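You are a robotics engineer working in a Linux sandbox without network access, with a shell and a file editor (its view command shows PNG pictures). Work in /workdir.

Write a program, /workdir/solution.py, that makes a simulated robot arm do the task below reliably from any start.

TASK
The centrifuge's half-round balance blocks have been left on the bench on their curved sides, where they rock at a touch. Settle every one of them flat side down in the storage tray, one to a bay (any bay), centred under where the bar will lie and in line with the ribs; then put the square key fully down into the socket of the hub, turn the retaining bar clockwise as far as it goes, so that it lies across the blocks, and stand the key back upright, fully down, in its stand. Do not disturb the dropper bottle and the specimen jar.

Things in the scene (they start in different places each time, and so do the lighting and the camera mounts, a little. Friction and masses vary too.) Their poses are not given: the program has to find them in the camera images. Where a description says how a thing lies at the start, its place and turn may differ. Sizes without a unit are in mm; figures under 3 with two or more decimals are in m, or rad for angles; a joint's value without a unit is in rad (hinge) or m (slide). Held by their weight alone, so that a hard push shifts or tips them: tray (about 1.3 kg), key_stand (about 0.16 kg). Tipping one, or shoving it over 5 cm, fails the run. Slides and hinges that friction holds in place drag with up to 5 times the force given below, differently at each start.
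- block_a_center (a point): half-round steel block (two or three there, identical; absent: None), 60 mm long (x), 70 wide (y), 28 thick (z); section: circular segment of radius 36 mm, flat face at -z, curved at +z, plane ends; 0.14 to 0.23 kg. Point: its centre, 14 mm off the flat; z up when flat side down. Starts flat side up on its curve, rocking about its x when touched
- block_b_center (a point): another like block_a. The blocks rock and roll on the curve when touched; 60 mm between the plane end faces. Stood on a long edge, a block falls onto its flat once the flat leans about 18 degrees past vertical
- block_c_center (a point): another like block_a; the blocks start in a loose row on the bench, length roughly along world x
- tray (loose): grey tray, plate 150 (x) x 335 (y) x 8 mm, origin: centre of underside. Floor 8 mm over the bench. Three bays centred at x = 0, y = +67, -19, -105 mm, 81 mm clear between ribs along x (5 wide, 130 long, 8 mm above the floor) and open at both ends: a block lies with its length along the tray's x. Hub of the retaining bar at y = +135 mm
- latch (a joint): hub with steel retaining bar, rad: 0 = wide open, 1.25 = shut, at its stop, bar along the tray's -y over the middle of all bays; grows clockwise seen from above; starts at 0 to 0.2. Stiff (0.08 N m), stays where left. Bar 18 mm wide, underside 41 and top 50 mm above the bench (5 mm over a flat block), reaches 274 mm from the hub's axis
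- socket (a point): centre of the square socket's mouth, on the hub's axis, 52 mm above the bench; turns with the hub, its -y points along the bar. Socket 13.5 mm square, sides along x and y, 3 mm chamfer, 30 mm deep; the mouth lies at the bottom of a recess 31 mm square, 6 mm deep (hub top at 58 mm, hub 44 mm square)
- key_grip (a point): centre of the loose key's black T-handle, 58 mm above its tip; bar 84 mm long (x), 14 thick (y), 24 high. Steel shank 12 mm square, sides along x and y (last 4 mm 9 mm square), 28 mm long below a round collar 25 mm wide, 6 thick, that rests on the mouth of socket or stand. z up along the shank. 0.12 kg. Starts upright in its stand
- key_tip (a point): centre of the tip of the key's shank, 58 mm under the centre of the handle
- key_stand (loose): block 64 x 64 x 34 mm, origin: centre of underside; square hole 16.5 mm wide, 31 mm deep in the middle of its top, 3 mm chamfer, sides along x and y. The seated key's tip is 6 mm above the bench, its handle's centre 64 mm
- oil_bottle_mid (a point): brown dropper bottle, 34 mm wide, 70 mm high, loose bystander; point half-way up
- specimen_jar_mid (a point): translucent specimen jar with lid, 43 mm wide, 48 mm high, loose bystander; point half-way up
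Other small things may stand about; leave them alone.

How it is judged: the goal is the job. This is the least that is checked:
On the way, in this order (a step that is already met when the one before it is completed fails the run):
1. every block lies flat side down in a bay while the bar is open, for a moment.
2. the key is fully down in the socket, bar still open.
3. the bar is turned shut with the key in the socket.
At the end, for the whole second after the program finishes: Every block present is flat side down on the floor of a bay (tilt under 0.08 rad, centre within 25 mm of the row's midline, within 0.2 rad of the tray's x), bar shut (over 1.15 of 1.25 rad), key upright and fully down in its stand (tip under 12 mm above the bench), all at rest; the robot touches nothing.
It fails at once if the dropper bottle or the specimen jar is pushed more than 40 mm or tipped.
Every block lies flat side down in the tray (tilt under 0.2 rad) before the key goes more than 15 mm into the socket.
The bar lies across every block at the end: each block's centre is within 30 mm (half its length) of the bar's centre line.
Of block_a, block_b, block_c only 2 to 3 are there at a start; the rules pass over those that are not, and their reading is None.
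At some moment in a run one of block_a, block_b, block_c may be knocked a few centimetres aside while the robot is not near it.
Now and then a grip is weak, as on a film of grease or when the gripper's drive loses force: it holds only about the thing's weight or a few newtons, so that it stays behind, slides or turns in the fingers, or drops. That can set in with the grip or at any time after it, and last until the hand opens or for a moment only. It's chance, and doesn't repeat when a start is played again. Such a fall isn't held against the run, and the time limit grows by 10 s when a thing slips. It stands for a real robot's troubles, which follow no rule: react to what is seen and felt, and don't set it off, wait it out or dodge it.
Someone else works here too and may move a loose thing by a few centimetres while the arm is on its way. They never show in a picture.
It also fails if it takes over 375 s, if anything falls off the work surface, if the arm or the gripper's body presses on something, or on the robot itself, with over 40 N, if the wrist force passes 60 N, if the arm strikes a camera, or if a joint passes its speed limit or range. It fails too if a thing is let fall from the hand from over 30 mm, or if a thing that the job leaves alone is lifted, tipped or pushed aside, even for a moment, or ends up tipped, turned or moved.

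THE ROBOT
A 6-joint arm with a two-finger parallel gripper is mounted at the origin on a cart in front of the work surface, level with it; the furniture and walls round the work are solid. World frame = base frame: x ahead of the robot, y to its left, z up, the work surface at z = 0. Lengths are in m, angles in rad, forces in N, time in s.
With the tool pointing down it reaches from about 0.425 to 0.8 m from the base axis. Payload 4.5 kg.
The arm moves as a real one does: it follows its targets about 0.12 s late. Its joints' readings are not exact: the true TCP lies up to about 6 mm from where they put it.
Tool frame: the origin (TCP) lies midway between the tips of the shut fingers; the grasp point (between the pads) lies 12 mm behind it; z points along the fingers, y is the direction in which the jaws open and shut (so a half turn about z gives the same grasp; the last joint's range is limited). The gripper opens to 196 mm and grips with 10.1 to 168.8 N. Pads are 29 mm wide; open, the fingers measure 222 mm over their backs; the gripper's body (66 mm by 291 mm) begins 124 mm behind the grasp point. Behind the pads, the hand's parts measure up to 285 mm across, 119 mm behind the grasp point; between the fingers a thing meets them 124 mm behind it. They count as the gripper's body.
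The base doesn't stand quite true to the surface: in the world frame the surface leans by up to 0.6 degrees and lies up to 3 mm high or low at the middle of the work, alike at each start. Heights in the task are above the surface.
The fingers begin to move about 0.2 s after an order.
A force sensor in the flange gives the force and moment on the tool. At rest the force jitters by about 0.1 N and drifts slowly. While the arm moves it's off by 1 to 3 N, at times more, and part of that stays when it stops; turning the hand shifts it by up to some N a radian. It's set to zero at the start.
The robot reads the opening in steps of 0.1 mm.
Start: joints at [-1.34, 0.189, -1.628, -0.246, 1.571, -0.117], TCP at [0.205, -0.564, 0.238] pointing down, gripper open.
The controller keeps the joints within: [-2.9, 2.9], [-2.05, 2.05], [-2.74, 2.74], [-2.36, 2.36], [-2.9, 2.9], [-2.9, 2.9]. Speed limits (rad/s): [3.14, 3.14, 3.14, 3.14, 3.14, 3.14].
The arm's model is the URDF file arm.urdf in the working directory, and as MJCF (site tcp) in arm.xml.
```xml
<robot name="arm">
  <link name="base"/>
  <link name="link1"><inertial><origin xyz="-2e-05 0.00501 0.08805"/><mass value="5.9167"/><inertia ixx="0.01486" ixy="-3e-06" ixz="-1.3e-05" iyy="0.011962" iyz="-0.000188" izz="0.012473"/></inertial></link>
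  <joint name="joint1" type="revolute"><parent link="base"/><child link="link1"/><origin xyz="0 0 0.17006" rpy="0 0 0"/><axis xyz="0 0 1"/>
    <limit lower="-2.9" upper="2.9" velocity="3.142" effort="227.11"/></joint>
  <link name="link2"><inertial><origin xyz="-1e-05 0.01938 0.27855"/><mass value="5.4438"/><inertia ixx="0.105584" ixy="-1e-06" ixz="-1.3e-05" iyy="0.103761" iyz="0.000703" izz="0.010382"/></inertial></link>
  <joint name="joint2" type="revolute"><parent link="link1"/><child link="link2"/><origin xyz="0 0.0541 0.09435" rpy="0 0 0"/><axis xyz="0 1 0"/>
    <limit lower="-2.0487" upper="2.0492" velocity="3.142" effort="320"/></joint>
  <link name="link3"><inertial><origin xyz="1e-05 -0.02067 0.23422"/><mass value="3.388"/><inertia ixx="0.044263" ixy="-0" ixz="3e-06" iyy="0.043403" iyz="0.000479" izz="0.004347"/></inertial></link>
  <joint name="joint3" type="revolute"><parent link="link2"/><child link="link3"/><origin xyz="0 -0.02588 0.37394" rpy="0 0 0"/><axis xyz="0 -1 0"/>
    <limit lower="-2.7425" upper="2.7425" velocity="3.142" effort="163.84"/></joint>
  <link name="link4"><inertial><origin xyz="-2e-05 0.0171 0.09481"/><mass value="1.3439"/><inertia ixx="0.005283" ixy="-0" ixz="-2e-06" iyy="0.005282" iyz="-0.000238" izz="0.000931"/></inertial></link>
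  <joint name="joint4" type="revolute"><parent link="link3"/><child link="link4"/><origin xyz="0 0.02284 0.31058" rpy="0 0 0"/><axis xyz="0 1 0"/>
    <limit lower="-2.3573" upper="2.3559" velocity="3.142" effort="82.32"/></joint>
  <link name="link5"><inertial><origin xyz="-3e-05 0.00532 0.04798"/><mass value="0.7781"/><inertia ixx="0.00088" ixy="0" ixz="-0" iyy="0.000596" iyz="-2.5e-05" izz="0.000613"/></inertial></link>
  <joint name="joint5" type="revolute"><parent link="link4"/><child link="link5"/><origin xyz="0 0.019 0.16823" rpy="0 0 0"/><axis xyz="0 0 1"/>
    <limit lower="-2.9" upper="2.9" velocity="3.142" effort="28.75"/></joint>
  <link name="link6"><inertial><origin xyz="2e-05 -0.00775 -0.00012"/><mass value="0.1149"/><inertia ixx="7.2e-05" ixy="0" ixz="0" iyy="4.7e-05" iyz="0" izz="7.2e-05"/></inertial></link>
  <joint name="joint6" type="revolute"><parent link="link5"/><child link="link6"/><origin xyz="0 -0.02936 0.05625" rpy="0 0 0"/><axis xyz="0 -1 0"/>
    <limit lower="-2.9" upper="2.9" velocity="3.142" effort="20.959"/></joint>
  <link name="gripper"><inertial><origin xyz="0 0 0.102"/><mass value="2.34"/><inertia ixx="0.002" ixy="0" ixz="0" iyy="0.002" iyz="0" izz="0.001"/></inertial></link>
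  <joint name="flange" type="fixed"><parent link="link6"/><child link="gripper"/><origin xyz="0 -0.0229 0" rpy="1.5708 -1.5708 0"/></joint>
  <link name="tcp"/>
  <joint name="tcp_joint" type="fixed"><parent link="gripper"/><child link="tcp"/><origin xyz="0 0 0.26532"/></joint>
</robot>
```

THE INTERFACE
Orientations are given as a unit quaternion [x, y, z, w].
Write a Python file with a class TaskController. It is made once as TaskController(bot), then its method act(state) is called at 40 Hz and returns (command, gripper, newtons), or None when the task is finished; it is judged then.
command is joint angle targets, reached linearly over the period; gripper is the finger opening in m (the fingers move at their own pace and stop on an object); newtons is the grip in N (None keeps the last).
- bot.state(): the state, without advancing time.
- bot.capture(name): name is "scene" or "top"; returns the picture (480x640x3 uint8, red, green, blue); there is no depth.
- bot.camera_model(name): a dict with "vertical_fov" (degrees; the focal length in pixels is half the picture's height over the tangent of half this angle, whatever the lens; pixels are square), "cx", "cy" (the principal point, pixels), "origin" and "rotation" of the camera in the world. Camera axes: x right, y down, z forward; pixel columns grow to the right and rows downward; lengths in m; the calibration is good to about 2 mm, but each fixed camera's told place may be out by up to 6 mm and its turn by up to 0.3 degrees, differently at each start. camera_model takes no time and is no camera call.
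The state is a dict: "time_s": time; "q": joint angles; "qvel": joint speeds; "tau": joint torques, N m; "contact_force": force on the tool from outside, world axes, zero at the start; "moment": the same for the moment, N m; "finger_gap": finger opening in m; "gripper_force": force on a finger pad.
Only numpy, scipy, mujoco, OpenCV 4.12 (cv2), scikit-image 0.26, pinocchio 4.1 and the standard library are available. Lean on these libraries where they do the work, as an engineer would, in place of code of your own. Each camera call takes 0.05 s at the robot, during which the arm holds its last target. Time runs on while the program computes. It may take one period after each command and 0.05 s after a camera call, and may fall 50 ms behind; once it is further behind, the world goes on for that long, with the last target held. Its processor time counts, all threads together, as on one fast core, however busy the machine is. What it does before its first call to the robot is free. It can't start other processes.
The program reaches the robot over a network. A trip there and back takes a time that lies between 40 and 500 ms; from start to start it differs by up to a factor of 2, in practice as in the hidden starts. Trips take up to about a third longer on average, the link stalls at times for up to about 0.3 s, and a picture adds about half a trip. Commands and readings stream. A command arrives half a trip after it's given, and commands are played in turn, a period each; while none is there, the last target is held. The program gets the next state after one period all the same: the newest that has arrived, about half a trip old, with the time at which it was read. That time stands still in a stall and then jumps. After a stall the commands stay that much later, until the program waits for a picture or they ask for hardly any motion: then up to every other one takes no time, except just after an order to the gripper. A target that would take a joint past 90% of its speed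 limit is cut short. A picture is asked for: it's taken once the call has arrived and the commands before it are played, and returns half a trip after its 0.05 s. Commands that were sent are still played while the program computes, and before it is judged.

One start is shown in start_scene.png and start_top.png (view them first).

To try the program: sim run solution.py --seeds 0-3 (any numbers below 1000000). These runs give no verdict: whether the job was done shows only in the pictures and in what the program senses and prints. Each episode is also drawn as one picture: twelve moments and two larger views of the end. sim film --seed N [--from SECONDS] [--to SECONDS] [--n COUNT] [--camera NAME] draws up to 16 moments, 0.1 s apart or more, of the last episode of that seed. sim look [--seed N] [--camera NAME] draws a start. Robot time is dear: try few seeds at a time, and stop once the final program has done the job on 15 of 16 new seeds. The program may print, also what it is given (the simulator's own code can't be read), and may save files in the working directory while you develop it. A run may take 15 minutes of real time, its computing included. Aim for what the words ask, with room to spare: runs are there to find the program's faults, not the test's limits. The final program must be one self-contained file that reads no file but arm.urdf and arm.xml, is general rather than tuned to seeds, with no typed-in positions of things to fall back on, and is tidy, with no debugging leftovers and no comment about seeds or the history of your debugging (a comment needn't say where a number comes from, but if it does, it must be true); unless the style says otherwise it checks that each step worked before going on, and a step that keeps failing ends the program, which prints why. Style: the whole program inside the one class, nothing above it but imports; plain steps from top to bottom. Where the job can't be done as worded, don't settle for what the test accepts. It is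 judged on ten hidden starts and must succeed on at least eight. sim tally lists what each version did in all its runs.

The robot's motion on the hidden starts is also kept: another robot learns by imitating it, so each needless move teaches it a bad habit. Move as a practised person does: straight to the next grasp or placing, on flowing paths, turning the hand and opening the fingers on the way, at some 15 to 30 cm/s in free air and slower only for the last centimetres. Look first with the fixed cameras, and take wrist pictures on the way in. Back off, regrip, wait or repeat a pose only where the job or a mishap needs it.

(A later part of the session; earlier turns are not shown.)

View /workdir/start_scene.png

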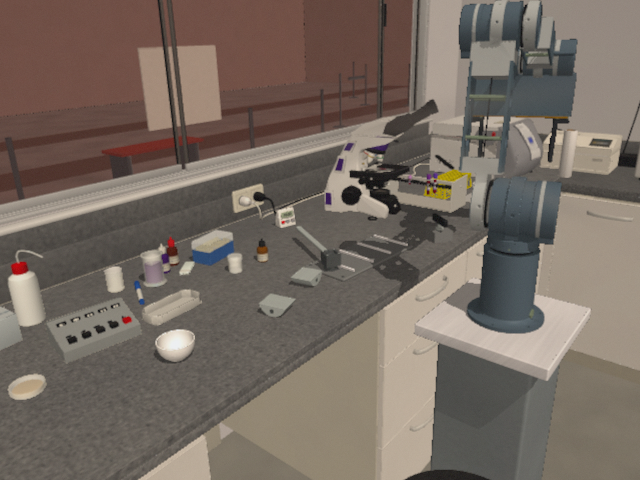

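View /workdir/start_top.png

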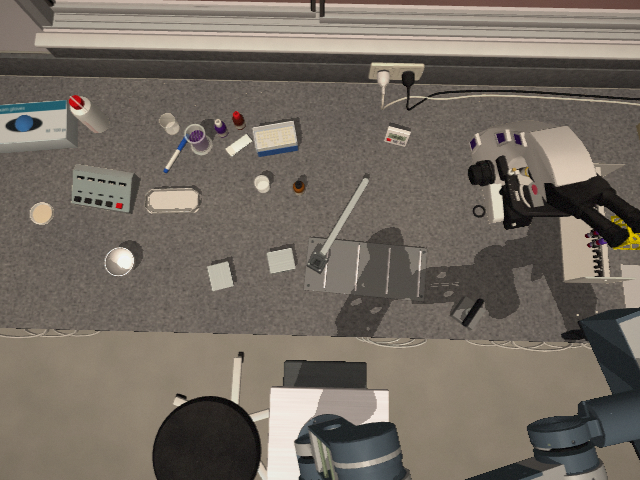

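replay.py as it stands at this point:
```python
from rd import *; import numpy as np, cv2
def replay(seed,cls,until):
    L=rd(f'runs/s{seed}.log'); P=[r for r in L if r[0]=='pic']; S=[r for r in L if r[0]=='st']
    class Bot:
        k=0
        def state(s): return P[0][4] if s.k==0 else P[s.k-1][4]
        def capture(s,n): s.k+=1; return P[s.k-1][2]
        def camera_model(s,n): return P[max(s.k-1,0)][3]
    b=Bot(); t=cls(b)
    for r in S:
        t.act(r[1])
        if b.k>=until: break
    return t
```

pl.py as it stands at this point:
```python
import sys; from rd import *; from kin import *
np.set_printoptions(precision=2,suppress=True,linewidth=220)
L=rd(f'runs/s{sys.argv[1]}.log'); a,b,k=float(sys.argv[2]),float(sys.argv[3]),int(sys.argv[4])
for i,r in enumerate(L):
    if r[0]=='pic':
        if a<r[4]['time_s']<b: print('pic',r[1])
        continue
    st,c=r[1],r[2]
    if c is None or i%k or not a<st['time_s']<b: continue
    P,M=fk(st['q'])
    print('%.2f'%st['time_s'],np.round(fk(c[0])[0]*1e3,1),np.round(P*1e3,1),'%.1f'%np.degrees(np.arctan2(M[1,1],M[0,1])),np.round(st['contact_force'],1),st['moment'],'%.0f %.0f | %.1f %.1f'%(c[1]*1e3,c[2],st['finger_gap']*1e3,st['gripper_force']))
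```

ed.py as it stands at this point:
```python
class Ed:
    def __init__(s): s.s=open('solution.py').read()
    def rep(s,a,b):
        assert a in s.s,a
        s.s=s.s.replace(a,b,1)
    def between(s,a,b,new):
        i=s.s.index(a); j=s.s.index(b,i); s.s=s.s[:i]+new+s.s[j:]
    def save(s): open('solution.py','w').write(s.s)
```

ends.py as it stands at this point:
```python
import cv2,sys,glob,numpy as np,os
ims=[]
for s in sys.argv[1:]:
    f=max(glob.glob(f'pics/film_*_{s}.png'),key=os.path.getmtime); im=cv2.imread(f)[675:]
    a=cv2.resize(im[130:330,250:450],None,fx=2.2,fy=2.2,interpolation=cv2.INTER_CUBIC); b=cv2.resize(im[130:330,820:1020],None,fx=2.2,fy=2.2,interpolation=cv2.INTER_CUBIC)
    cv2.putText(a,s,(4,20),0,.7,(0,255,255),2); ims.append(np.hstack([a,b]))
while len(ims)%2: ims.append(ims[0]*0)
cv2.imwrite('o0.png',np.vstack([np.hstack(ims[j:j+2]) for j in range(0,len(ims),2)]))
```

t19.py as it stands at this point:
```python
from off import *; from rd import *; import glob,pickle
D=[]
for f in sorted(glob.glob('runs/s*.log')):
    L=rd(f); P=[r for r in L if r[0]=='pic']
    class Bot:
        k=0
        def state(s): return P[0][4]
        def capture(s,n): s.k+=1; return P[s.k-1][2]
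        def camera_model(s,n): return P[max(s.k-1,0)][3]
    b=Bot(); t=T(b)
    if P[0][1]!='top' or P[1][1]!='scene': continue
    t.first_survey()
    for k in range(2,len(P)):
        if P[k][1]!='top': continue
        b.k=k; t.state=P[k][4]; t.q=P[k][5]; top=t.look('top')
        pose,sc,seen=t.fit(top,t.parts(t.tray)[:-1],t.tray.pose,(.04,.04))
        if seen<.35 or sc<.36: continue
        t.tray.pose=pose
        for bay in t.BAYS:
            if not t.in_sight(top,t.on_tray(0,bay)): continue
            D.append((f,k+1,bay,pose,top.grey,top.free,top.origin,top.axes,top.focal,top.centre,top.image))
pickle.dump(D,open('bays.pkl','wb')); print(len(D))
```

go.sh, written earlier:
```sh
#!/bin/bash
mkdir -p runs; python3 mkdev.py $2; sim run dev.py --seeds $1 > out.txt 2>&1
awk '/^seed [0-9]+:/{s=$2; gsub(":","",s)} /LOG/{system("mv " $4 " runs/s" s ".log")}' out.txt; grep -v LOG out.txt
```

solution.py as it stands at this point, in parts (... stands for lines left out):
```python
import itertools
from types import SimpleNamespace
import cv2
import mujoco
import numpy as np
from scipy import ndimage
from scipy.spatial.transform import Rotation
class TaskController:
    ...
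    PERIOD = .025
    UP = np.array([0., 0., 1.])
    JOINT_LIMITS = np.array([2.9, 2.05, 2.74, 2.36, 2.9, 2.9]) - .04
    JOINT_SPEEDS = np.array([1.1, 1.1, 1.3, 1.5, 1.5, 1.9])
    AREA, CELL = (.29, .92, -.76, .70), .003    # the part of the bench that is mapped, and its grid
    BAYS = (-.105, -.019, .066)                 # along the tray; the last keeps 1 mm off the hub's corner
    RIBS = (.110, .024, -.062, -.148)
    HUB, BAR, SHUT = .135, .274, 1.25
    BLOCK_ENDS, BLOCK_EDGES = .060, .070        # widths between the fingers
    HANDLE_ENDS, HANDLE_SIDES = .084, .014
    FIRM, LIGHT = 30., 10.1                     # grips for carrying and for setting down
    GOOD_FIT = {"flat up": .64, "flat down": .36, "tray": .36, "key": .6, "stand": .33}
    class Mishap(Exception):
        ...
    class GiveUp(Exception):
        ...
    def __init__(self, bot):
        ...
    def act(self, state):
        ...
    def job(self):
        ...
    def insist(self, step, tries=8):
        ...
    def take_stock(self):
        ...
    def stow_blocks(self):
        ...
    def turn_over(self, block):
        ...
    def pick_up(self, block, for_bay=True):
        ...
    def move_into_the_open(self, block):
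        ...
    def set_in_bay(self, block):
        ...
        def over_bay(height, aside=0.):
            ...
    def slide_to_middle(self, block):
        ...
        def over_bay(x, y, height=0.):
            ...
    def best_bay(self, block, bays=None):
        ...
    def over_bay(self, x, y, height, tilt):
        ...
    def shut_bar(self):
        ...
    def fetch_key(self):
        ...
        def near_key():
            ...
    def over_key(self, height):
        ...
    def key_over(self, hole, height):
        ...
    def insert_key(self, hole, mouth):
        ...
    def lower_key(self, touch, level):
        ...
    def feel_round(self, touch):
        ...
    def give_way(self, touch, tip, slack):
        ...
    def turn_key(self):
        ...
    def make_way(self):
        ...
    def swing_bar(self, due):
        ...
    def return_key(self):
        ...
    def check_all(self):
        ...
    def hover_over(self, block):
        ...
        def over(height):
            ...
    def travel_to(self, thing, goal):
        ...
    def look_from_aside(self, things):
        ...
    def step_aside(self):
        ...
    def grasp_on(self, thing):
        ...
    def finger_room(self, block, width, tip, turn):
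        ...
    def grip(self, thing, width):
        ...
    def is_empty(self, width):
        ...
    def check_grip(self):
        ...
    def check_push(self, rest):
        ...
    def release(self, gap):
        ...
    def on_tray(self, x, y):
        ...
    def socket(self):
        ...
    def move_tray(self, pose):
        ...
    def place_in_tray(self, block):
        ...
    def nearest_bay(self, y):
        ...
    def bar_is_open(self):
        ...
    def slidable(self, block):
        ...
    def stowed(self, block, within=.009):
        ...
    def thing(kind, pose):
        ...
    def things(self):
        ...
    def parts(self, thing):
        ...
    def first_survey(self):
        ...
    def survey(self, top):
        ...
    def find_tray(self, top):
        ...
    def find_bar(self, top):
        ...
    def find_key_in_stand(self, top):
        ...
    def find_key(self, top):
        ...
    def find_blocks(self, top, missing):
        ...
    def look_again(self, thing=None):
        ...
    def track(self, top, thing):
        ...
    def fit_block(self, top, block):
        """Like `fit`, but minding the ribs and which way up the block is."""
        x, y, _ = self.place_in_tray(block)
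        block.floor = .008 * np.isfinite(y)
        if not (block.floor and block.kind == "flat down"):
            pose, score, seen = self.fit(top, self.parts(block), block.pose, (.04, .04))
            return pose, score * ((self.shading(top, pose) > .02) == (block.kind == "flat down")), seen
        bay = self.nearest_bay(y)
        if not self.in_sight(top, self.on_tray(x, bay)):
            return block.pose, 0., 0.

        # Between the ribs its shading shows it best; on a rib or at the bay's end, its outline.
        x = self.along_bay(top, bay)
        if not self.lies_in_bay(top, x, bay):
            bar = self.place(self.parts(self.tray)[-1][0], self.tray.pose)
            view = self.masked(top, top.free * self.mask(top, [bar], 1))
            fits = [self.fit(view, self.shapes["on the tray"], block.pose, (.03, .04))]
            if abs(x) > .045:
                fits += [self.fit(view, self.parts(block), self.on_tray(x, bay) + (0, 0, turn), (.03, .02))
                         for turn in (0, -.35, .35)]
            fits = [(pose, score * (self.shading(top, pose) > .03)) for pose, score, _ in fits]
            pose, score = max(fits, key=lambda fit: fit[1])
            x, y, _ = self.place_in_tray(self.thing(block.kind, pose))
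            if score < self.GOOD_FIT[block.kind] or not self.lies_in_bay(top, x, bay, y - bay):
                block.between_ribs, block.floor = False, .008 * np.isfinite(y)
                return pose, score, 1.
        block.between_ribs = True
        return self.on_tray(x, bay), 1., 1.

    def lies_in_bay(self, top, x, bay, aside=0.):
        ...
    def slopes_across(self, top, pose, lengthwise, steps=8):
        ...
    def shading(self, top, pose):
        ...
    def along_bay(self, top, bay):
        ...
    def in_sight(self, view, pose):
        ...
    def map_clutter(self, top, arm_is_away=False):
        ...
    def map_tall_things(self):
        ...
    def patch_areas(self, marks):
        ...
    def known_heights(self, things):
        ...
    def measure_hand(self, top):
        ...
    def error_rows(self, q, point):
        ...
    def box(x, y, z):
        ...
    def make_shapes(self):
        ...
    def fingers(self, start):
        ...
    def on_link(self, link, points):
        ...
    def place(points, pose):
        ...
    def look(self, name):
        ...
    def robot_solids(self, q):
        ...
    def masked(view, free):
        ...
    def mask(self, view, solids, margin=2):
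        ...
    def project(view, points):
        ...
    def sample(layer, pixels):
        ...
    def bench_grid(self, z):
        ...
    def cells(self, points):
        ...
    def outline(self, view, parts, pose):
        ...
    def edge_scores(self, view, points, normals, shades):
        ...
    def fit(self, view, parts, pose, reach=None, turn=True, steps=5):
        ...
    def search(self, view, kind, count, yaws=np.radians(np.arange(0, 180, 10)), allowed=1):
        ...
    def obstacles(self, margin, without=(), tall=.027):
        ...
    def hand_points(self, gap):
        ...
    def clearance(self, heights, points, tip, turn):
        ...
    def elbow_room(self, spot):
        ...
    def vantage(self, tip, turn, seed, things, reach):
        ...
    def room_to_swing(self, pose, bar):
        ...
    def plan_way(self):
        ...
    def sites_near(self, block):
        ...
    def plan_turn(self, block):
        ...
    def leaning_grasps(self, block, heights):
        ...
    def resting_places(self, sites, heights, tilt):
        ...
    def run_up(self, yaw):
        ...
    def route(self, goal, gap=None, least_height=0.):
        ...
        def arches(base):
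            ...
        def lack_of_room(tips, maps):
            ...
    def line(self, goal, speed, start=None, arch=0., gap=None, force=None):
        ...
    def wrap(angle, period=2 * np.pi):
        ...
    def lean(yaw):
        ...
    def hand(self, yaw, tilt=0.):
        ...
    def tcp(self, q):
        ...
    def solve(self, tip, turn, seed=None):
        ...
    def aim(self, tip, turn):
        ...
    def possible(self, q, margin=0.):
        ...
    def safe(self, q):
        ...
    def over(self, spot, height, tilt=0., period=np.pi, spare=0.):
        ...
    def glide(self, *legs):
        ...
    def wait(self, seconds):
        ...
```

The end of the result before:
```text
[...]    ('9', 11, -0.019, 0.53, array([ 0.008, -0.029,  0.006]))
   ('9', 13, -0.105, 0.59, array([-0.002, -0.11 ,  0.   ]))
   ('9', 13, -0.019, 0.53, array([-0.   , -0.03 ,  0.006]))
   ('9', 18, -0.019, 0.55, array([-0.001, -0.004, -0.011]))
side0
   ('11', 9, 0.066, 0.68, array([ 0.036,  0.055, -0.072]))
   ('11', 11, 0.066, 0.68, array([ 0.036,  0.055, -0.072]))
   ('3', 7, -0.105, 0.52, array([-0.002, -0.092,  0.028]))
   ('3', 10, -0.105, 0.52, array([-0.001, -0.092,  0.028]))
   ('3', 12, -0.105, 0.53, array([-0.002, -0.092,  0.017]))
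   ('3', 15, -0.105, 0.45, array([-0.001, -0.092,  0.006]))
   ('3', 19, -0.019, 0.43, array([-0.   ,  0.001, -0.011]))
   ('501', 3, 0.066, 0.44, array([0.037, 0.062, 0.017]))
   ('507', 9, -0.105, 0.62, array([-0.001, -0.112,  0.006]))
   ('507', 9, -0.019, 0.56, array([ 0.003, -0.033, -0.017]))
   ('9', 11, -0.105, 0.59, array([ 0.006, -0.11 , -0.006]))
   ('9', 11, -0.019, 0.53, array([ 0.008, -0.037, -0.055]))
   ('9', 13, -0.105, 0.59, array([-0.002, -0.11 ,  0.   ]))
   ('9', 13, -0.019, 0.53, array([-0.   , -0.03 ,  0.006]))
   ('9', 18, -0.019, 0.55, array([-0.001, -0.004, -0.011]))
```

```bash
cd /workdir && cat > t27.py <<'E'
from replay import *; import dev,sys
dev.Spy.put=lambda *a:None
ims=[]
class C(dev.TaskController):
    def track(s,top,b):
        r=dev.Base.track(s,top,b)
        if b.kind=='flat down' and not b.floor and r:
            px=s.project(top,s.place(s.shapes['flat down'][0][0],b.pose)); c=np.rint(px.mean(0))
            im=cv2.resize(cv2.getRectSubPix(top.image,(65,65),(float(c[0]),float(c[1]))),None,fx=8,fy=8,interpolation=cv2.INTER_CUBIC)
            cv2.polylines(im,[np.rint((px-c+32.5)*8).astype(np.int32)],True,(0,255,0)); ims.append(im)
        return r
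    def set_in_bay(s,b):
        tip,turn=s.tcp(b.grasp); print('miss',b.pose[:2]-tip[:2]-s.error_rows(b.grasp,tip)@s.errors,s.offset,b.tilt,b.hold)
        yield from dev.Base.set_in_bay(s,b)
        tip,turn=s.tcp(s.q); print('miss',b.pose[:2]-tip[:2]-s.error_rows(b.grasp,tip)@s.errors,s.offset)
    def measure_hand(s,top):
        e=s.errors; dev.Base.measure_hand(s,top); print('hand',e is not s.errors,s.offset)
t=replay(507,C,9)
cv2.imwrite('o0.png',np.hstack(ims)[...,::-1])
E
python3 t27.py; python3 pl.py 507 24.5 33 8 | head -60
```

View /workdir/o0.png

```text
hand False [0. 0. 0.]
hand True [ 0.0003 -0.0056  0.    ]
miss [-0.  0.] [ 0.0003 -0.0056  0.    ] -0.0 0.011
hand True [-0.0001  0.0104  0.    ]
miss [ 0.0005 -0.0083] [-0.0001  0.0104  0.    ]
hand False [-0.0046  0.005   0.    ]
hand True [-0.0044  0.0044  0.    ]
miss [-0.     -0.0001] [-0.0044  0.0044  0.    ] -0.0 0.011
hand True [-0.0004  0.0111  0.    ]
miss [-0.0002  0.0008] [-0.0004  0.0111  0.    ]
hand True [0.0021 0.0067 0.    ]
24.62 [469.9 304.1  20.9] [471.6 305.1  23.4] -139.8 [-1.7 -0.9 10. ] [ 0.1   0.32 -0.44] 100 10 | 59.9 10.1
24.75 [469.9 304.1  20.9] [470.5 304.9  21.9] -140.0 [-0.2 -0.5  0.6] [ 1.88  1.65 -0.03] 100 10 | 67.4 0.0
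pic top
25.34 [469.7 304.2  21. ] [469.8 304.3  21. ] -140.0 [ 0.8 -0.8  1.7] [ 1.84  1.57 -0.01] 100 10 | 100.0 0.0
25.53 [467.7 305.8  21.2] [469.4 304.   20.3] -140.0 [ 1.3 -0.6  1.2] [1.88 1.58 0.02] 100 10 | 100.0 0.0
25.74 [464.9 311.8  20.3] [467.4 303.5  18.7] -140.4 [-0.4  0.4 -1.7] [ 1.94  1.62 -0.03] 100 10 | 100.0 0.0
25.94 [462.1 317.6  15.9] [465.2 307.3  18.5] -140.4 [ 0.  -0.6  2.1] [1.36 1.12 0.01] 100 10 | 100.0 0.0
26.14 [460.4 322.6  11.4] [462.7 313.7  15.9] -139.9 [-0.5  0.2  1.4] [0.83 0.69 0.01] 100 10 | 100.0 0.0
26.32 [460.3 323.2  11. ] [460.6 318.9  11.8] -139.5 [-0.1 -0.7 -0. ] [0.27 0.21 0.02] 59 30 | 100.0 0.0
26.51 [460.3 323.2  11. ] [459.7 321.7   9.7] -139.4 [ 0.8 -1.9  0.3] [-0.08 -0.07  0.01] 59 30 | 100.0 0.0
26.73 [460.3 323.2  11. ] [459.7 323.1  10.3] -139.3 [-0.1 -0.  -0.2] [-0.03 -0.02 -0.  ] 59 30 | 95.1 0.0
26.94 [460.3 323.2  11. ] [460.  323.3  10.8] -139.3 [-1.  -0.5 -0.3] [-0.27  0.24 -0.02] 59 30 | 60.8 0.7
27.14 [460.4 323.1  12.9] [460.  323.2  10.8] -139.4 [-0.   0.2 -1.5] [ 0.   -0.    0.01] 59 30 | 59.9 30.0
27.34 [464.  314.5  32.7] [460.1 323.1  11.2] -139.4 [-0.4  0.2 -2.8] [-0.02 -0.    0.  ] 59 30 | 59.9 30.0
27.54 [477.5 277.9  59.1] [461.1 320.4  21. ] -139.6 [ 0.6  1.6 -4.4] [0.15 0.07 0.01] 59 30 | 59.9 30.0
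27.74 [495.2 229.2  73.1] [470.6 298.   47.6] -141.6 [-0.   1.7 -2.1] [ 0.17  0.07 -0.  ] 59 30 | 59.9 30.0
27.93 [513.5 179.2  81.5] [487.  256.7  67.4] -145.2 [-1.3  0.1 -1.1] [ 0.01  0.01 -0.  ] 59 30 | 59.9 30.0
28.09 [531.8 128.8  87.1] [500.5 218.9  76.1] -148.5 [-1.6  1.2 -1.4] [-0.   -0.02 -0.01] 59 30 | 59.9 30.0
28.34 [550.2  78.2  90.7] [519.2 164.8  83.8] -153.2 [ 1.5 -3.  -1.5] [-0.42 -0.16 -0.  ] 59 30 | 59.9 30.0
28.53 [568.6  27.6  92.8] [527.  142.1  85.7] -155.2 [-0.7  0.3 -2.6] [ 0.19  0.07 -0.  ] 59 30 | 59.9 30.0
28.73 [587.1 -23.2  93.4] [545.6  93.5  91.1] -159.4 [ 0.2  1.5 -2.2] [-0.03 -0.    0.  ] 59 30 | 59.9 30.0
28.93 [605.5 -73.9  92.1] [564.   42.8  93.7] -163.8 [-0.7  1.1 -3.4] [-0.01  0.    0.01] 59 30 | 59.9 30.0
29.14 [ 622.6 -121.5   87. ] [583.3 -10.   94.7] -168.4 [ 0.8  1.3 -1.2] [-0.03  0.01  0.01] 59 30 | 59.9 30.0
29.33 [ 629.9 -142.8   81.5] [601.  -58.6  94. ] -172.7 [-1.4 -0.  -1.2] [-0.02  0.01  0.  ] 59 30 | 59.9 30.0
29.54 [ 630.3 -143.8   81. ] [ 619.5 -109.9   90. ] -177.0 [ 0.8 -1.6 -1.7] [-0.17 -0.07 -0.01] 59 30 | 59.9 30.0
pic top
30.07 [ 630.3 -143.8   79.4] [ 630.2 -143.2   81.1] -179.9 [-0.4  0.4 -2. ] [-0.01 -0.02 -0.  ] 59 30 | 59.9 30.0
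30.27 [ 630.3 -143.9   63. ] [ 630.3 -143.5   80.8] -180.0 [-0.6  0.7 -1.4] [0.01 0.03 0.02] 59 30 | 59.9 30.0
30.47 [ 630.2 -144.    42.8] [ 631.  -144.    72.5] -180.0 [-0.2  0.1 -1.7] [0.01 0.02 0.  ] 59 30 | 59.9 30.0
30.67 [ 630.1 -144.    30.9] [ 630.2 -144.    52.5] -180.0 [-0.2 -0.2 -2. ] [ 0.02  0.01 -0.  ] 59 10 | 59.9 30.0
30.87 [ 630.1 -144.    24.4] [ 630.  -144.    36.3] -180.0 [ 0.2 -0.8 -1.2] [ 0.01 -0.   -0.  ] 59 10 | 59.9 10.1
31.05 [ 630.1 -144.    18.9] [ 630.2 -144.    28.3] -180.0 [-0.4  0.6 -1.5] [ 0.01 -0.01  0.01] 59 10 | 59.9 10.1
31.26 [ 630.1 -144.    17. ] [ 630.9 -144.3   22.8] -180.0 [-0.5  1.3  2.9] [ 0.14  0.01 -0.  ] 59 10 | 59.9 10.1
31.47 [ 630.1 -144.    17. ] [ 632.6 -144.8   20.7] -180.0 [-4.4  2.8 19.7] [ 0.7   1.27 -0.01] 84 10 | 59.9 10.1
31.66 [ 630.1 -144.    17. ] [ 633.  -145.    20.5] -180.0 [-4.2  2.6 19.9] [0.63 1.21 0.02] 84 10 | 59.9 10.1
31.87 [ 630.1 -144.    17.6] [ 630.3 -144.1   17.1] 180.0 [0.1 0.1 0.1] [0.01 0.02 0.01] 84 10 | 82.3 0.0
32.07 [ 630.3 -144.1   28.7] [ 630.1 -144.    16.8] -180.0 [-0.1 -0.1  0.2] [-0.01 -0.    0.  ] 106 10 | 84.0 0.0
32.26 [ 629.3 -154.5   54.3] [ 628.7 -143.6   18.9] -180.0 [-0.4  0.1 -1.6] [0.02 0.01 0.  ] 106 10 | 84.0 0.0
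32.47 [ 624.6 -194.7   75.4] [ 629.6 -146.7   39.6] -180.0 [ 0.2  1.2 -0.9] [ 0.14 -0.05 -0.  ] 106 10 | 94.5 0.0
32.66 [ 620.4 -227.4   71.2] [ 627.8 -169.9   64.8] -179.9 [0.3 1.6 0.6] [ 0.15 -0.03  0.01] 106 10 | 105.9 0.0
32.87 [ 619.9 -231.5   55. ] [ 623.1 -213.2   76.8] -180.0 [-0.7 -2.4  0.6] [-0.23  0.    0.  ] 106 10 | 106.1 0.0
```

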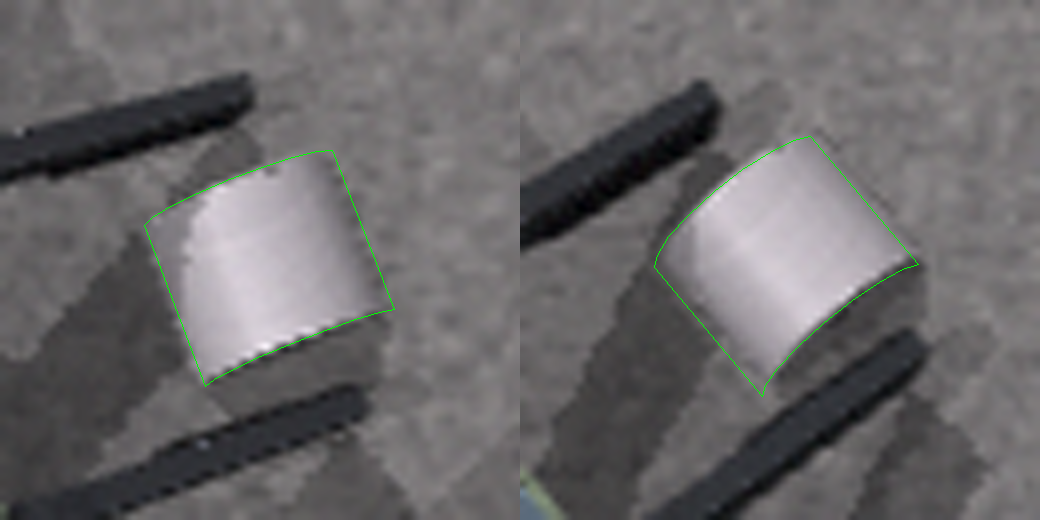

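```bash
cd /workdir && cat > e45.py <<'E'
from ed import Ed
e=Ed()
e.rep('''            return pose, score * ((self.shading(top, pose) > .02) == (block.kind == "flat down")), seen
''','''            turns = [0] if block.kind == "flat down" else [0, np.pi / 2]    # a flat is even both ways
            curved = any(self.shading(top, pose + (0, 0, turn)) > .02 for turn in turns)
            return pose, score * (curved == (block.kind == "flat down")), seen
''')
e.rep('''            fits = [self.fit(view, self.shapes["on the tray"], block.pose, (.03, .04))]
''','''            pose, score, seen = self.fit(view, self.shapes["on the tray"], block.pose, (.03, .04))
            fits = [(pose, score + .1, seen)]    # its long edges hardly show against the tray
''')
e.save()
E
python3 e45.py; cat > x9.py <<'E'

class TaskController(TaskController):
    wrong=[(-.02,-.026,.1),(.015,.03,-.3)]
    bad=None
    def set_in_bay(s,b):
        s.bad=s.wrong.pop(0) if s.wrong else None
        yield from Base.set_in_bay(s,b); s.bad=None
    def over_bay(s,x,y,h,tilt):
        if s.bad is None: return Base.over_bay(s,x,y,h,tilt)
        return s.over(s.on_tray(x+s.bad[0],y+s.bad[1])+(0,0,s.bad[2]),.016+h,0.)
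    def track(s,top,t):
        p=t.pose.copy(); t.score=-1; r=Base.track(s,top,t)
        if t.kind.startswith('flat') and t.score>=0 and (not r or np.abs(t.pose-p).max()>.005): print('track',t.kind,r,t.floor,t.pose,'%.2f'%t.score,np.array(s.place_in_tray(t)),'%.3f'%s.shading(top,t.pose))
        return r
    def slide_to_middle(s,b):
        print('slide',np.array(s.place_in_tray(b))); yield from Base.slide_to_middle(s,b)
    def grip(s,t,w):
        if t is s.key: raise s.GiveUp('enough')
        yield from Base.grip(s,t,w)
E
./go.sh 507 x9.py; python3 ends.py 507
```

View /workdir/o0.png

```text
seed 507: ran (67.12 s, 2.52 s of it while the program computed)
  peaks (forces smoothed over 0.04 s; joint_speed as a share of its limit): {'wrist_N': 9.57, 'joint_speed': 0.6}; upsets: ['block_b knocked at 22.8 s']
  printed:
    4.5 p3 track flat up True 0.0 [0.4145 0.1543 1.4242] 0.70 [-0.2134     inf  1.421 ] 0.001
    4.5 p3 track flat up True 0.0 [0.4598 0.355  0.1298] 0.74 [-0.1675     inf  0.1267] 0.002
    7.1 p3 stow_blocks: the flat up slipped out of the fingers
    8.1 p4 track flat up True 0.0 [0.4158 0.1627 1.4409] 0.75 [-0.2111     inf  1.4368] 0.002
    9.6 p5 track flat up True 0.0 [0.4156 0.1624 1.4353] 0.70 [-0.2123     inf  1.4322] 0.002
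    14.5 p6 track flat down True 0.0 [0.4124 0.1755 0.4327] 0.60 [-0.2154     inf  0.4296] 0.090
    24.4 p8 track flat down True 0.008 [ 0.5718 -0.2539 -0.063 ] 0.54 [-0.0583 -0.1388 -0.0652] 0.070
    37.3 p11 stow_blocks: the flat down is not seen where it was
    38.0 p12 track flat up False 0.008 [ 0.576  -0.245   1.5652] 0.00 [-0.0543 -0.1296  1.563 ] 0.009
    38.0 p12 track flat up False 0.0 [ 0.6765 -0.4307  2.1572] 0.00 [ 0.0458     inf -0.9866] 0.008
    38.0 p12 track flat up False 0.008 [0.5898 0.0215 1.5652] 0.00 [-0.0399  0.1368  1.563 ] 0.014
    38.0 p12 track flat up False 0.008 [0.6895 0.021  1.5596] 0.00 [0.0598 0.1361 1.5574] 0.024
    38.0 p12 track flat up False 0.0 [0.466  0.6033 2.6921] 0.00 [-0.1624     inf -0.4517] 0.064
    38.0 p12 track flat down False 0.0 [ 0.6625 -0.4397  2.0316] 0.00 [ 0.0318     inf -1.1122] 0.012
    38.0 p12 track flat down False 0.0 [ 0.4273 -0.4692  2.4345] 0.32 [-0.2035     inf -0.7093] 0.032
    38.0 p12 stow_blocks: a block is not in sight
    41.8 p13 track flat down True 0.008 [ 0.5716 -0.2539 -0.0686] 0.54 [-0.0588 -0.1385 -0.0712] 0.073
    41.8 p13 track flat down True 0.008 [ 0.6423 -0.1342  0.0026] 1.00 [ 0.0123 -0.019   0.    ] 0.115
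    41.8 p13 track flat down False 0.008 [ 0.6298 -0.0492  0.0026] 0.00 [0.    0.066 0.   ] 0.004
    41.8 p13 track flat up False 0.008 [ 0.6523 -0.1077  1.3068] 0.00 [0.0223 0.0074 1.3043] 0.004
    41.8 p13 track flat up True 0.008 [ 0.5808 -0.0555 -0.0391] 0.47 [-0.0491  0.0599 -0.0417] 0.003
    41.8 p13 track flat up False 0.008 [ 0.5785 -0.245   1.5764] 0.00 [-0.0518 -0.1296 -1.5678] 0.005
    41.8 p13 track flat up False 0.008 [0.6895 0.021  1.5596] 0.00 [0.0598 0.1361 1.5571] 0.024
    41.8 p13 track flat up False 0.0 [ 0.6838 -0.4135  0.0112] 0.00 [0.053     inf 0.0086] 0.029
    41.8 p13 track flat down True 0.008 [ 0.6441 -0.114   2.8499] 0.46 [ 0.0141  0.0013 -0.2942] 0.083
    41.8 p13 track flat down False 0.008 [0.5828 0.0208 1.626 ] 0.00 [-0.0469  0.1361 -1.5182] 0.020
    41.8 p13 track flat down True 0.008 [ 0.5716 -0.2539 -0.0686] 0.54 [-0.0588 -0.1385 -0.0712] 0.073
    41.8 p13 track flat down True 0.008 [0.6448 0.0204 1.5101] 0.51 [0.0151 0.1356 1.5075] 0.123
    41.8 p13 track flat down False 0.0 [ 0.3412 -0.255   1.5597] 0.00 [-0.2891     inf  1.5571] 0.010
    41.8 p13 slide [ 0.0123 -0.019   0.    ]
    48.4 p14 stow_blocks: the flat down is not seen where it was
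    49.3 p15 track flat down True 0.008 [ 0.5713 -0.254  -0.0761] 0.51 [-0.0587 -0.1388 -0.0767] 0.065
    50.1 p16 stow_blocks: the flat down is not seen where it was
    53.6 p17 track flat down True 0.008 [ 0.5716 -0.2539 -0.0683] 0.55 [-0.0585 -0.1385 -0.0712] 0.074
    53.6 p17 track flat down False 0.008 [ 0.6296 -0.0492  0.0028] 0.00 [-0.     0.066  0.   ] 0.007
    53.6 p17 track flat up False 0.008 [ 0.641  -0.1075  1.3013] 0.00 [0.0113 0.0077 1.2984] 0.005
    53.6 p17 track flat up False 0.008 [ 0.5788 -0.245   1.5652] 0.00 [-0.0514 -0.1296  1.5624] 0.008
    53.6 p17 track flat up False 0.008 [ 0.5825 -0.0365  0.    ] 0.38 [-0.047   0.0789 -0.0028] 0.003
    53.6 p17 track flat up False 0.0 [ 0.6838 -0.416   0.0391] 0.00 [0.0531    inf 0.0363] 0.047
    53.6 p17 track flat up False 0.008 [0.6895 0.021  1.5596] 0.36 [0.0601 0.1361 1.5568] 0.018
    53.6 p17 track flat down True 0.008 [ 0.6325 -0.1137  2.8499] 0.47 [ 0.0027  0.0015 -0.2945] 0.084
    53.6 p17 track flat down True 0.008 [ 0.5716 -0.2539 -0.0683] 0.55 [-0.0585 -0.1385 -0.0712] 0.074
    53.6 p17 track flat down True 0.008 [0.6445 0.0201 1.4991] 0.50 [0.0151 0.1353 1.4962] 0.155
    53.6 p17 track flat down False 0.0 [ 0.34   -0.2547  1.5597] 0.00 [-0.2901     inf  1.5568] 0.005
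    53.6 p17 track flat down False 0.0 [ 0.6678 -0.4377  2.0613] 0.00 [ 0.0371     inf -1.0831] 0.007
    57.4 p18 stow_blocks: the flat down is not seen where it was
    58.1 p19 track flat down True 0.008 [ 0.5718 -0.2457  0.0456] 0.50 [-0.058  -0.1305  0.0457] 0.059
    58.1 p19 slide [-0.058  -0.1305  0.0457]
    65.7 p21 Stopped: enough
seed 507 drawn, picture: /workdir/pics/film_165_507.png
1 run
```

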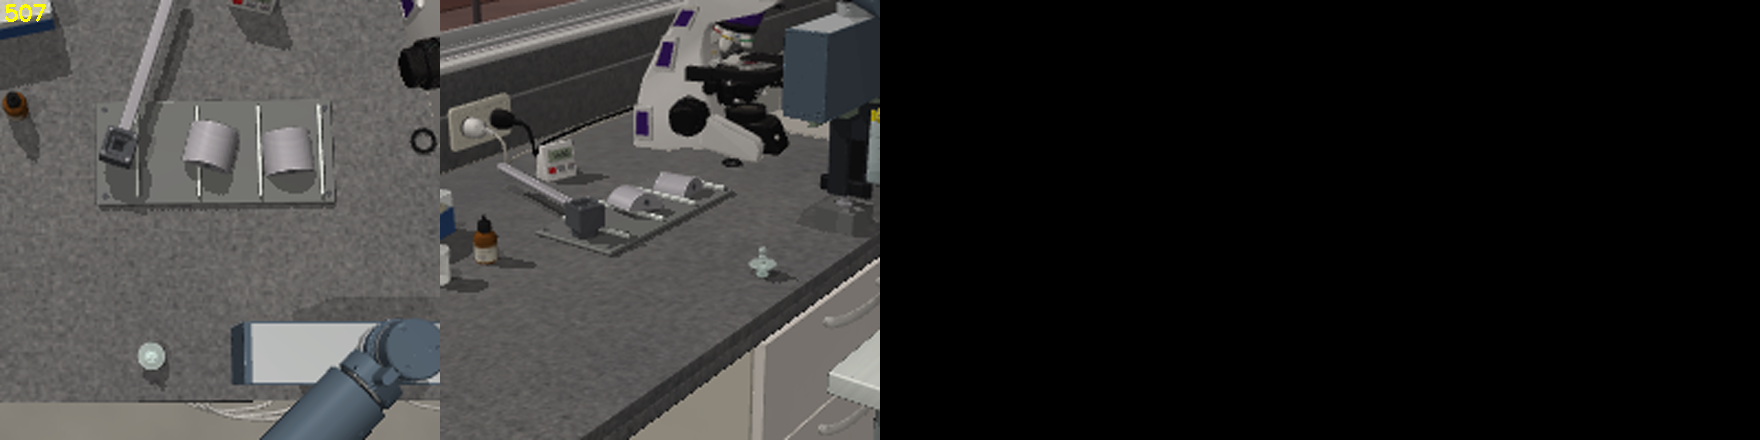

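```bash
cd /workdir && cp runs/s507.log runs/s9507.log; python3 t19.py && cat > t28.py <<'E'
exec(open('t20.py').read().split('def new(')[0])
R=[];ims=[]
for f,k,bay,pose,g,fr,o,a,fo,ce,im in D:
    if f=='runs/s507.log': continue
    top=N(grey=g,free=fr,origin=o,axes=a,focal=fo,centre=ce); t.tray.pose=pose
    level=32*(cv2.blur(g,(5,5))+10); top.all_slopes=cv2.merge([cv2.Scharr(g,-1,*ax)/level for ax in ((1,0),(0,1))]); top=t.masked(top,fr)
    x=t.along_bay(top,bay)
    sl=t.slopes_across(top,t.on_tray(x,bay),np.linspace(-.026,.026,14))[0]
    if abs(x)>.045 or not(np.percentile(np.median(sl*np.repeat([1,-1],4),axis=1),70)>.015 or t.shading(top,t.on_tray(x,bay))>.025): continue
    t.find_bar(top); bar=t.place(t.parts(t.tray)[-1][0],t.tray.pose); view=t.masked(top,top.free*t.mask(top,[bar],1))
    def rib(v,y): return t.fit(v,[(t.box((x-.025,x+.025),(y-.0025,y+.0025),(.011,.016)),1)],t.tray.pose,steps=0)[1]
    ys=[y for y in t.RIBS[1:] if abs(y-bay)<.05]
    p,sc,_=t.fit(view,t.shapes['on the tray'],t.on_tray(x,bay),(.03,.04)); d=t.place_in_tray(t.thing('',p))
    r=(t.tray.bar,min(rib(top,y) for y in ys),min(rib(view,y) for y in ys),sc,d[0]-x,d[1]-bay,d[2],t.shading(top,p)); R.append(r)
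    if r[2]<.45 or abs(r[5])>.009 or abs(r[6])>.12:
        print(len(ims),f[6:-4],k,bay,np.array(r))
        p=t.box(np.arange(.07,-.07,-.001),np.arange(.065,-.065,-.001),[.02]); v=t.sample(im,t.project(top,t.place(p,t.on_tray(0,bay)).reshape(140,-1,3)))[:,:130].copy()
        cv2.putText(v,str(len(ims)),(4,12),0,.45,(255,255,0)); ims.append(v)
print(len(R))
while len(ims)%12: ims.append(ims[0]*0)
cv2.imwrite('o0.png',np.vstack([np.hstack(ims[j:j+12]) for j in range(0,len(ims),12)])[...,::-1])
E
python3 t28.py
```

View /workdir/o0.png

```text
654
0 0 14 -0.105 [-0.005  0.421  0.     0.49  -0.    -0.006  0.     0.056]
1 0 16 -0.105 [-0.005  0.426  0.     0.491 -0.    -0.006  0.     0.055]
2 0 17 -0.105 [ 0.005  0.427  0.     0.512 -0.    -0.006 -0.017  0.059]
3 0 17 -0.019 [ 0.005  0.394  0.     0.464 -0.    -0.005 -0.006  0.059]
4 0 18 -0.105 [ 0.     0.428  0.     0.498 -0.    -0.006 -0.011  0.052]
5 0 18 -0.019 [ 0.     0.382  0.     0.463  0.    -0.005  0.     0.072]
6 10 22 -0.105 [-0.005  0.422  0.     0.438 -0.001  0.003  0.033  0.066]
7 10 22 -0.019 [-0.005  0.397  0.     0.477  0.001 -0.002  0.028  0.048]
8 10 22 0.066 [-0.005  0.392  0.     0.494  0.    -0.002  0.     0.055]
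9 103 17 -0.105 [ 0.     0.434  0.     0.545 -0.001 -0.005  0.017  0.088]
10 103 17 -0.019 [ 0.     0.401  0.     0.505 -0.001 -0.001  0.039  0.089]
11 103 19 -0.105 [-0.005  0.419  0.     0.572 -0.002 -0.005  0.     0.085]
12 103 19 -0.019 [-0.005  0.402  0.     0.481 -0.001 -0.001  0.044  0.087]
13 12 16 -0.105 [ 0.     0.426  0.     0.554 -0.     0.003  0.028  0.08 ]
14 12 16 -0.019 [ 0.     0.425  0.     0.514 -0.    -0.     0.017  0.078]
15 12 16 0.066 [ 0.     0.43   0.     0.538 -0.    -0.     0.     0.081]
16 12 18 -0.105 [ 0.     0.425  0.     0.553 -0.     0.003  0.028  0.078]
17 12 18 -0.019 [ 0.     0.424  0.     0.508 -0.    -0.001  0.011  0.08 ]
18 12 18 0.066 [ 0.     0.428  0.     0.535 -0.001 -0.     0.     0.081]
19 13 22 -0.019 [-0.005  0.386  0.     0.479  0.001  0.004 -0.022  0.067]
20 13 22 0.066 [-0.005  0.389  0.     0.451  0.    -0.001  0.011  0.066]
21 13 24 -0.019 [-0.005  0.385  0.     0.478  0.001  0.004 -0.022  0.068]
22 13 24 0.066 [-0.005  0.389  0.     0.455  0.002 -0.003 -0.017  0.064]
23 14 13 -0.105 [-0.005  0.365  0.     0.442 -0.004  0.004  0.011  0.055]
24 14 13 -0.019 [-0.005  0.365  0.     0.48  -0.004 -0.004 -0.011  0.066]
25 14 15 -0.105 [-0.01   0.366  0.     0.444 -0.004  0.004  0.017  0.049]
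26 14 16 -0.105 [-0.01   0.367  0.     0.442 -0.004  0.004  0.017  0.052]
27 14 16 -0.019 [-0.01   0.312  0.     0.445 -0.003  0.004  0.011  0.068]
28 14 17 -0.019 [-0.015  0.319  0.     0.444 -0.003  0.004  0.017  0.066]
29 14 19 -0.105 [ 0.     0.369  0.     0.443 -0.004  0.003  0.017  0.053]
30 2 14 0.066 [ 0.     0.418  0.     0.486 -0.001 -0.003 -0.044  0.086]
31 2 16 0.066 [ 0.     0.436  0.     0.484 -0.001 -0.002 -0.039  0.084]
32 2 17 -0.019 [ 0.     0.396  0.     0.6   -0.001  0.004 -0.028  0.082]
33 2 17 0.066 [ 0.     0.401  0.     0.486 -0.001 -0.003 -0.044  0.086]
34 200 15 -0.105 [-0.005  0.434  0.     0.483 -0.     0.001  0.011  0.062]
35 200 17 -0.105 [-0.005  0.431  0.     0.502 -0.001  0.002  0.066  0.06 ]
36 200 17 -0.019 [-0.005  0.42   0.     0.498 -0.     0.001  0.006  0.058]
37 200 17 0.066 [-0.005  0.415  0.     0.526 -0.    -0.001 -0.006  0.075]
38 202 20 -0.105 [ 0.     0.469  0.     0.546 -0.001  0.004 -0.022  0.092]
39 202 20 -0.019 [ 0.     0.443  0.     0.423 -0.003  0.004 -0.022  0.083]
40 3 7 -0.105 [ 1.24  -0.3   -0.3    0.517  0.     0.013  0.028  0.1  ]
41 3 10 -0.105 [ 1.245 -0.266 -0.266  0.516  0.001  0.013  0.039  0.099]
42 3 12 -0.105 [ 0.235 -0.286 -0.286  0.529  0.     0.013  0.011  0.098]
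43 3 15 -0.105 [ 0.    -0.119  0.     0.502  0.     0.012 -0.028  0.066]
44 3 19 -0.105 [ 0.     0.317  0.     0.463 -0.    -0.001  0.039  0.06 ]
45 3 19 -0.019 [ 0.     0.042  0.     0.475  0.     0.02  -0.011  0.077]
46 3 20 -0.105 [-0.005  0.36   0.416  0.461 -0.001 -0.002  0.039  0.058]
47 3 20 -0.019 [-0.005  0.3    0.     0.472 -0.    -0.002  0.056  0.098]
48 304 12 -0.105 [-0.005  0.374  0.     0.495  0.002  0.004  0.017  0.061]
49 304 12 -0.019 [-0.005  0.359  0.     0.455  0.001  0.005  0.028  0.069]
50 304 14 -0.105 [-0.005  0.378  0.     0.497  0.002  0.004  0.017  0.066]
51 304 14 -0.019 [-0.005  0.362  0.     0.454  0.001  0.004  0.017  0.071]
52 306 17 -0.019 [ 0.     0.383  0.     0.461  0.     0.003 -0.028  0.071]
53 306 17 0.066 [0.    0.378 0.    0.462 0.    0.004 0.033 0.073]
54 306 19 -0.105 [ 0.     0.402  0.     0.475 -0.     0.003  0.     0.06 ]
55 306 19 -0.019 [ 0.     0.377  0.     0.459  0.001  0.004 -0.022  0.075]
56 306 19 0.066 [0.    0.372 0.    0.445 0.    0.004 0.039 0.074]
57 4 15 -0.105 [-0.01   0.452  0.     0.534 -0.001  0.003  0.077  0.079]
58 4 15 -0.019 [-0.01   0.422  0.     0.541  0.001  0.002  0.017  0.074]
59 4 17 -0.105 [-0.005  0.451  0.     0.511 -0.     0.003  0.083  0.068]
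60 4 17 -0.019 [-0.005  0.421  0.     0.517  0.002  0.003  0.017  0.073]
61 400 18 -0.105 [ 0.005  0.48   0.     0.494 -0.001 -0.008 -0.017  0.043]
62 400 18 0.066 [ 0.005  0.401  0.     0.476  0.     0.005 -0.011  0.064]
63 400 19 -0.105 [-0.005  0.488  0.     0.496 -0.002 -0.007 -0.011  0.04 ]
64 400 20 -0.105 [ 0.01   0.478  0.     0.48  -0.001 -0.008 -0.022  0.037]
65 400 20 0.066 [ 0.01   0.394  0.     0.465 -0.     0.001  0.011  0.061]
66 400 22 -0.105 [ 0.005  0.476  0.     0.472 -0.001 -0.008 -0.017  0.034]
67 400 22 0.066 [ 0.005  0.372  0.     0.47  -0.001  0.005 -0.028  0.069]
68 400 23 -0.105 [ 0.     0.48   0.     0.474 -0.002 -0.007  0.017  0.039]
69 400 23 -0.019 [ 0.     0.377  0.     0.495 -0.001 -0.005 -0.028  0.029]
70 400 23 0.066 [ 0.     0.364  0.     0.453 -0.001  0.005 -0.011  0.064]
71 420 13 -0.105 [0.    0.438 0.    0.508 0.001 0.002 0.072 0.066]
72 420 13 -0.019 [ 0.     0.388  0.     0.542  0.001 -0.004  0.     0.057]
73 420 15 -0.105 [0.    0.446 0.    0.508 0.001 0.002 0.072 0.064]
74 420 15 -0.019 [ 0.     0.393  0.     0.551  0.002 -0.004 -0.006  0.059]
75 5 13 -0.105 [-0.01   0.409  0.     0.542  0.    -0.003 -0.044  0.077]
76 5 13 -0.019 [-0.01   0.363  0.     0.476  0.001  0.004  0.011  0.08 ]
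77 5 15 -0.105 [-0.01   0.373  0.     0.582 -0.001 -0.005  0.     0.085]
78 5 15 -0.019 [-0.01   0.341  0.     0.557 -0.002 -0.004 -0.011  0.087]
79 5 16 -0.105 [-0.01   0.38   0.     0.582 -0.    -0.005  0.     0.087]
80 5 16 -0.019 [-0.01   0.357  0.     0.578 -0.    -0.005  0.     0.099]
81 501 15 -0.019 [ 0.005  0.421  0.     0.539 -0.003  0.003 -0.044  0.023]
82 501 17 -0.105 [ 0.005  0.437  0.     0.553 -0.002  0.004  0.011  0.026]
83 501 17 -0.019 [ 0.005  0.426  0.     0.515 -0.002  0.003 -0.044  0.024]
84 6 21 -0.105 [0.    0.366 0.    0.489 0.001 0.003 0.055 0.076]
85 6 21 -0.019 [0.    0.364 0.    0.501 0.002 0.002 0.028 0.067]
86 8 16 -0.105 [-0.005  0.367  0.     0.499 -0.002  0.004  0.006  0.069]
87 8 16 -0.019 [-0.005  0.363  0.     0.486 -0.002  0.001 -0.017  0.053]
88 8 18 -0.105 [-0.005  0.353  0.     0.49  -0.001  0.004  0.028  0.067]
89 8 18 -0.019 [-0.005  0.353  0.     0.488 -0.001  0.002 -0.017  0.053]
90 9 11 -0.105 [ 1.13  -0.326 -0.326  0.59   0.003 -0.005 -0.006  0.097]
91 9 11 -0.019 [ 1.13  -0.326 -0.326  0.53   0.003 -0.01   0.     0.093]
92 9 13 -0.105 [ 1.105 -0.332 -0.332  0.591  0.002 -0.005 -0.006  0.098]
93 9 13 -0.019 [ 1.105 -0.33  -0.33   0.53   0.003 -0.01   0.     0.098]
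94 9 18 -0.019 [1.11  0.006 0.006 0.553 0.004 0.015 0.033 0.087]
95 9 26 0.066 [-0.015  0.375  0.     0.424  0.002  0.002  0.044  0.072]
96 9 28 -0.105 [-0.01   0.389  0.     0.528  0.003 -0.003  0.05   0.071]
97 9 28 -0.019 [-0.01   0.366  0.     0.517  0.003 -0.004  0.011  0.073]
98 9 28 0.066 [-0.01   0.372  0.     0.453  0.002 -0.     0.094  0.091]
99 9507 13 -0.019 [ 1.245  0.013  0.013  0.296  0.023 -0.006  0.     0.071]
100 9507 17 -0.019 [ 1.245  0.021  0.021  0.309  0.003 -0.006 -0.056  0.128]
101 9507 20 -0.019 [ 1.245  0.048  0.048  0.312  0.004 -0.005 -0.056  0.13 ]
281
```

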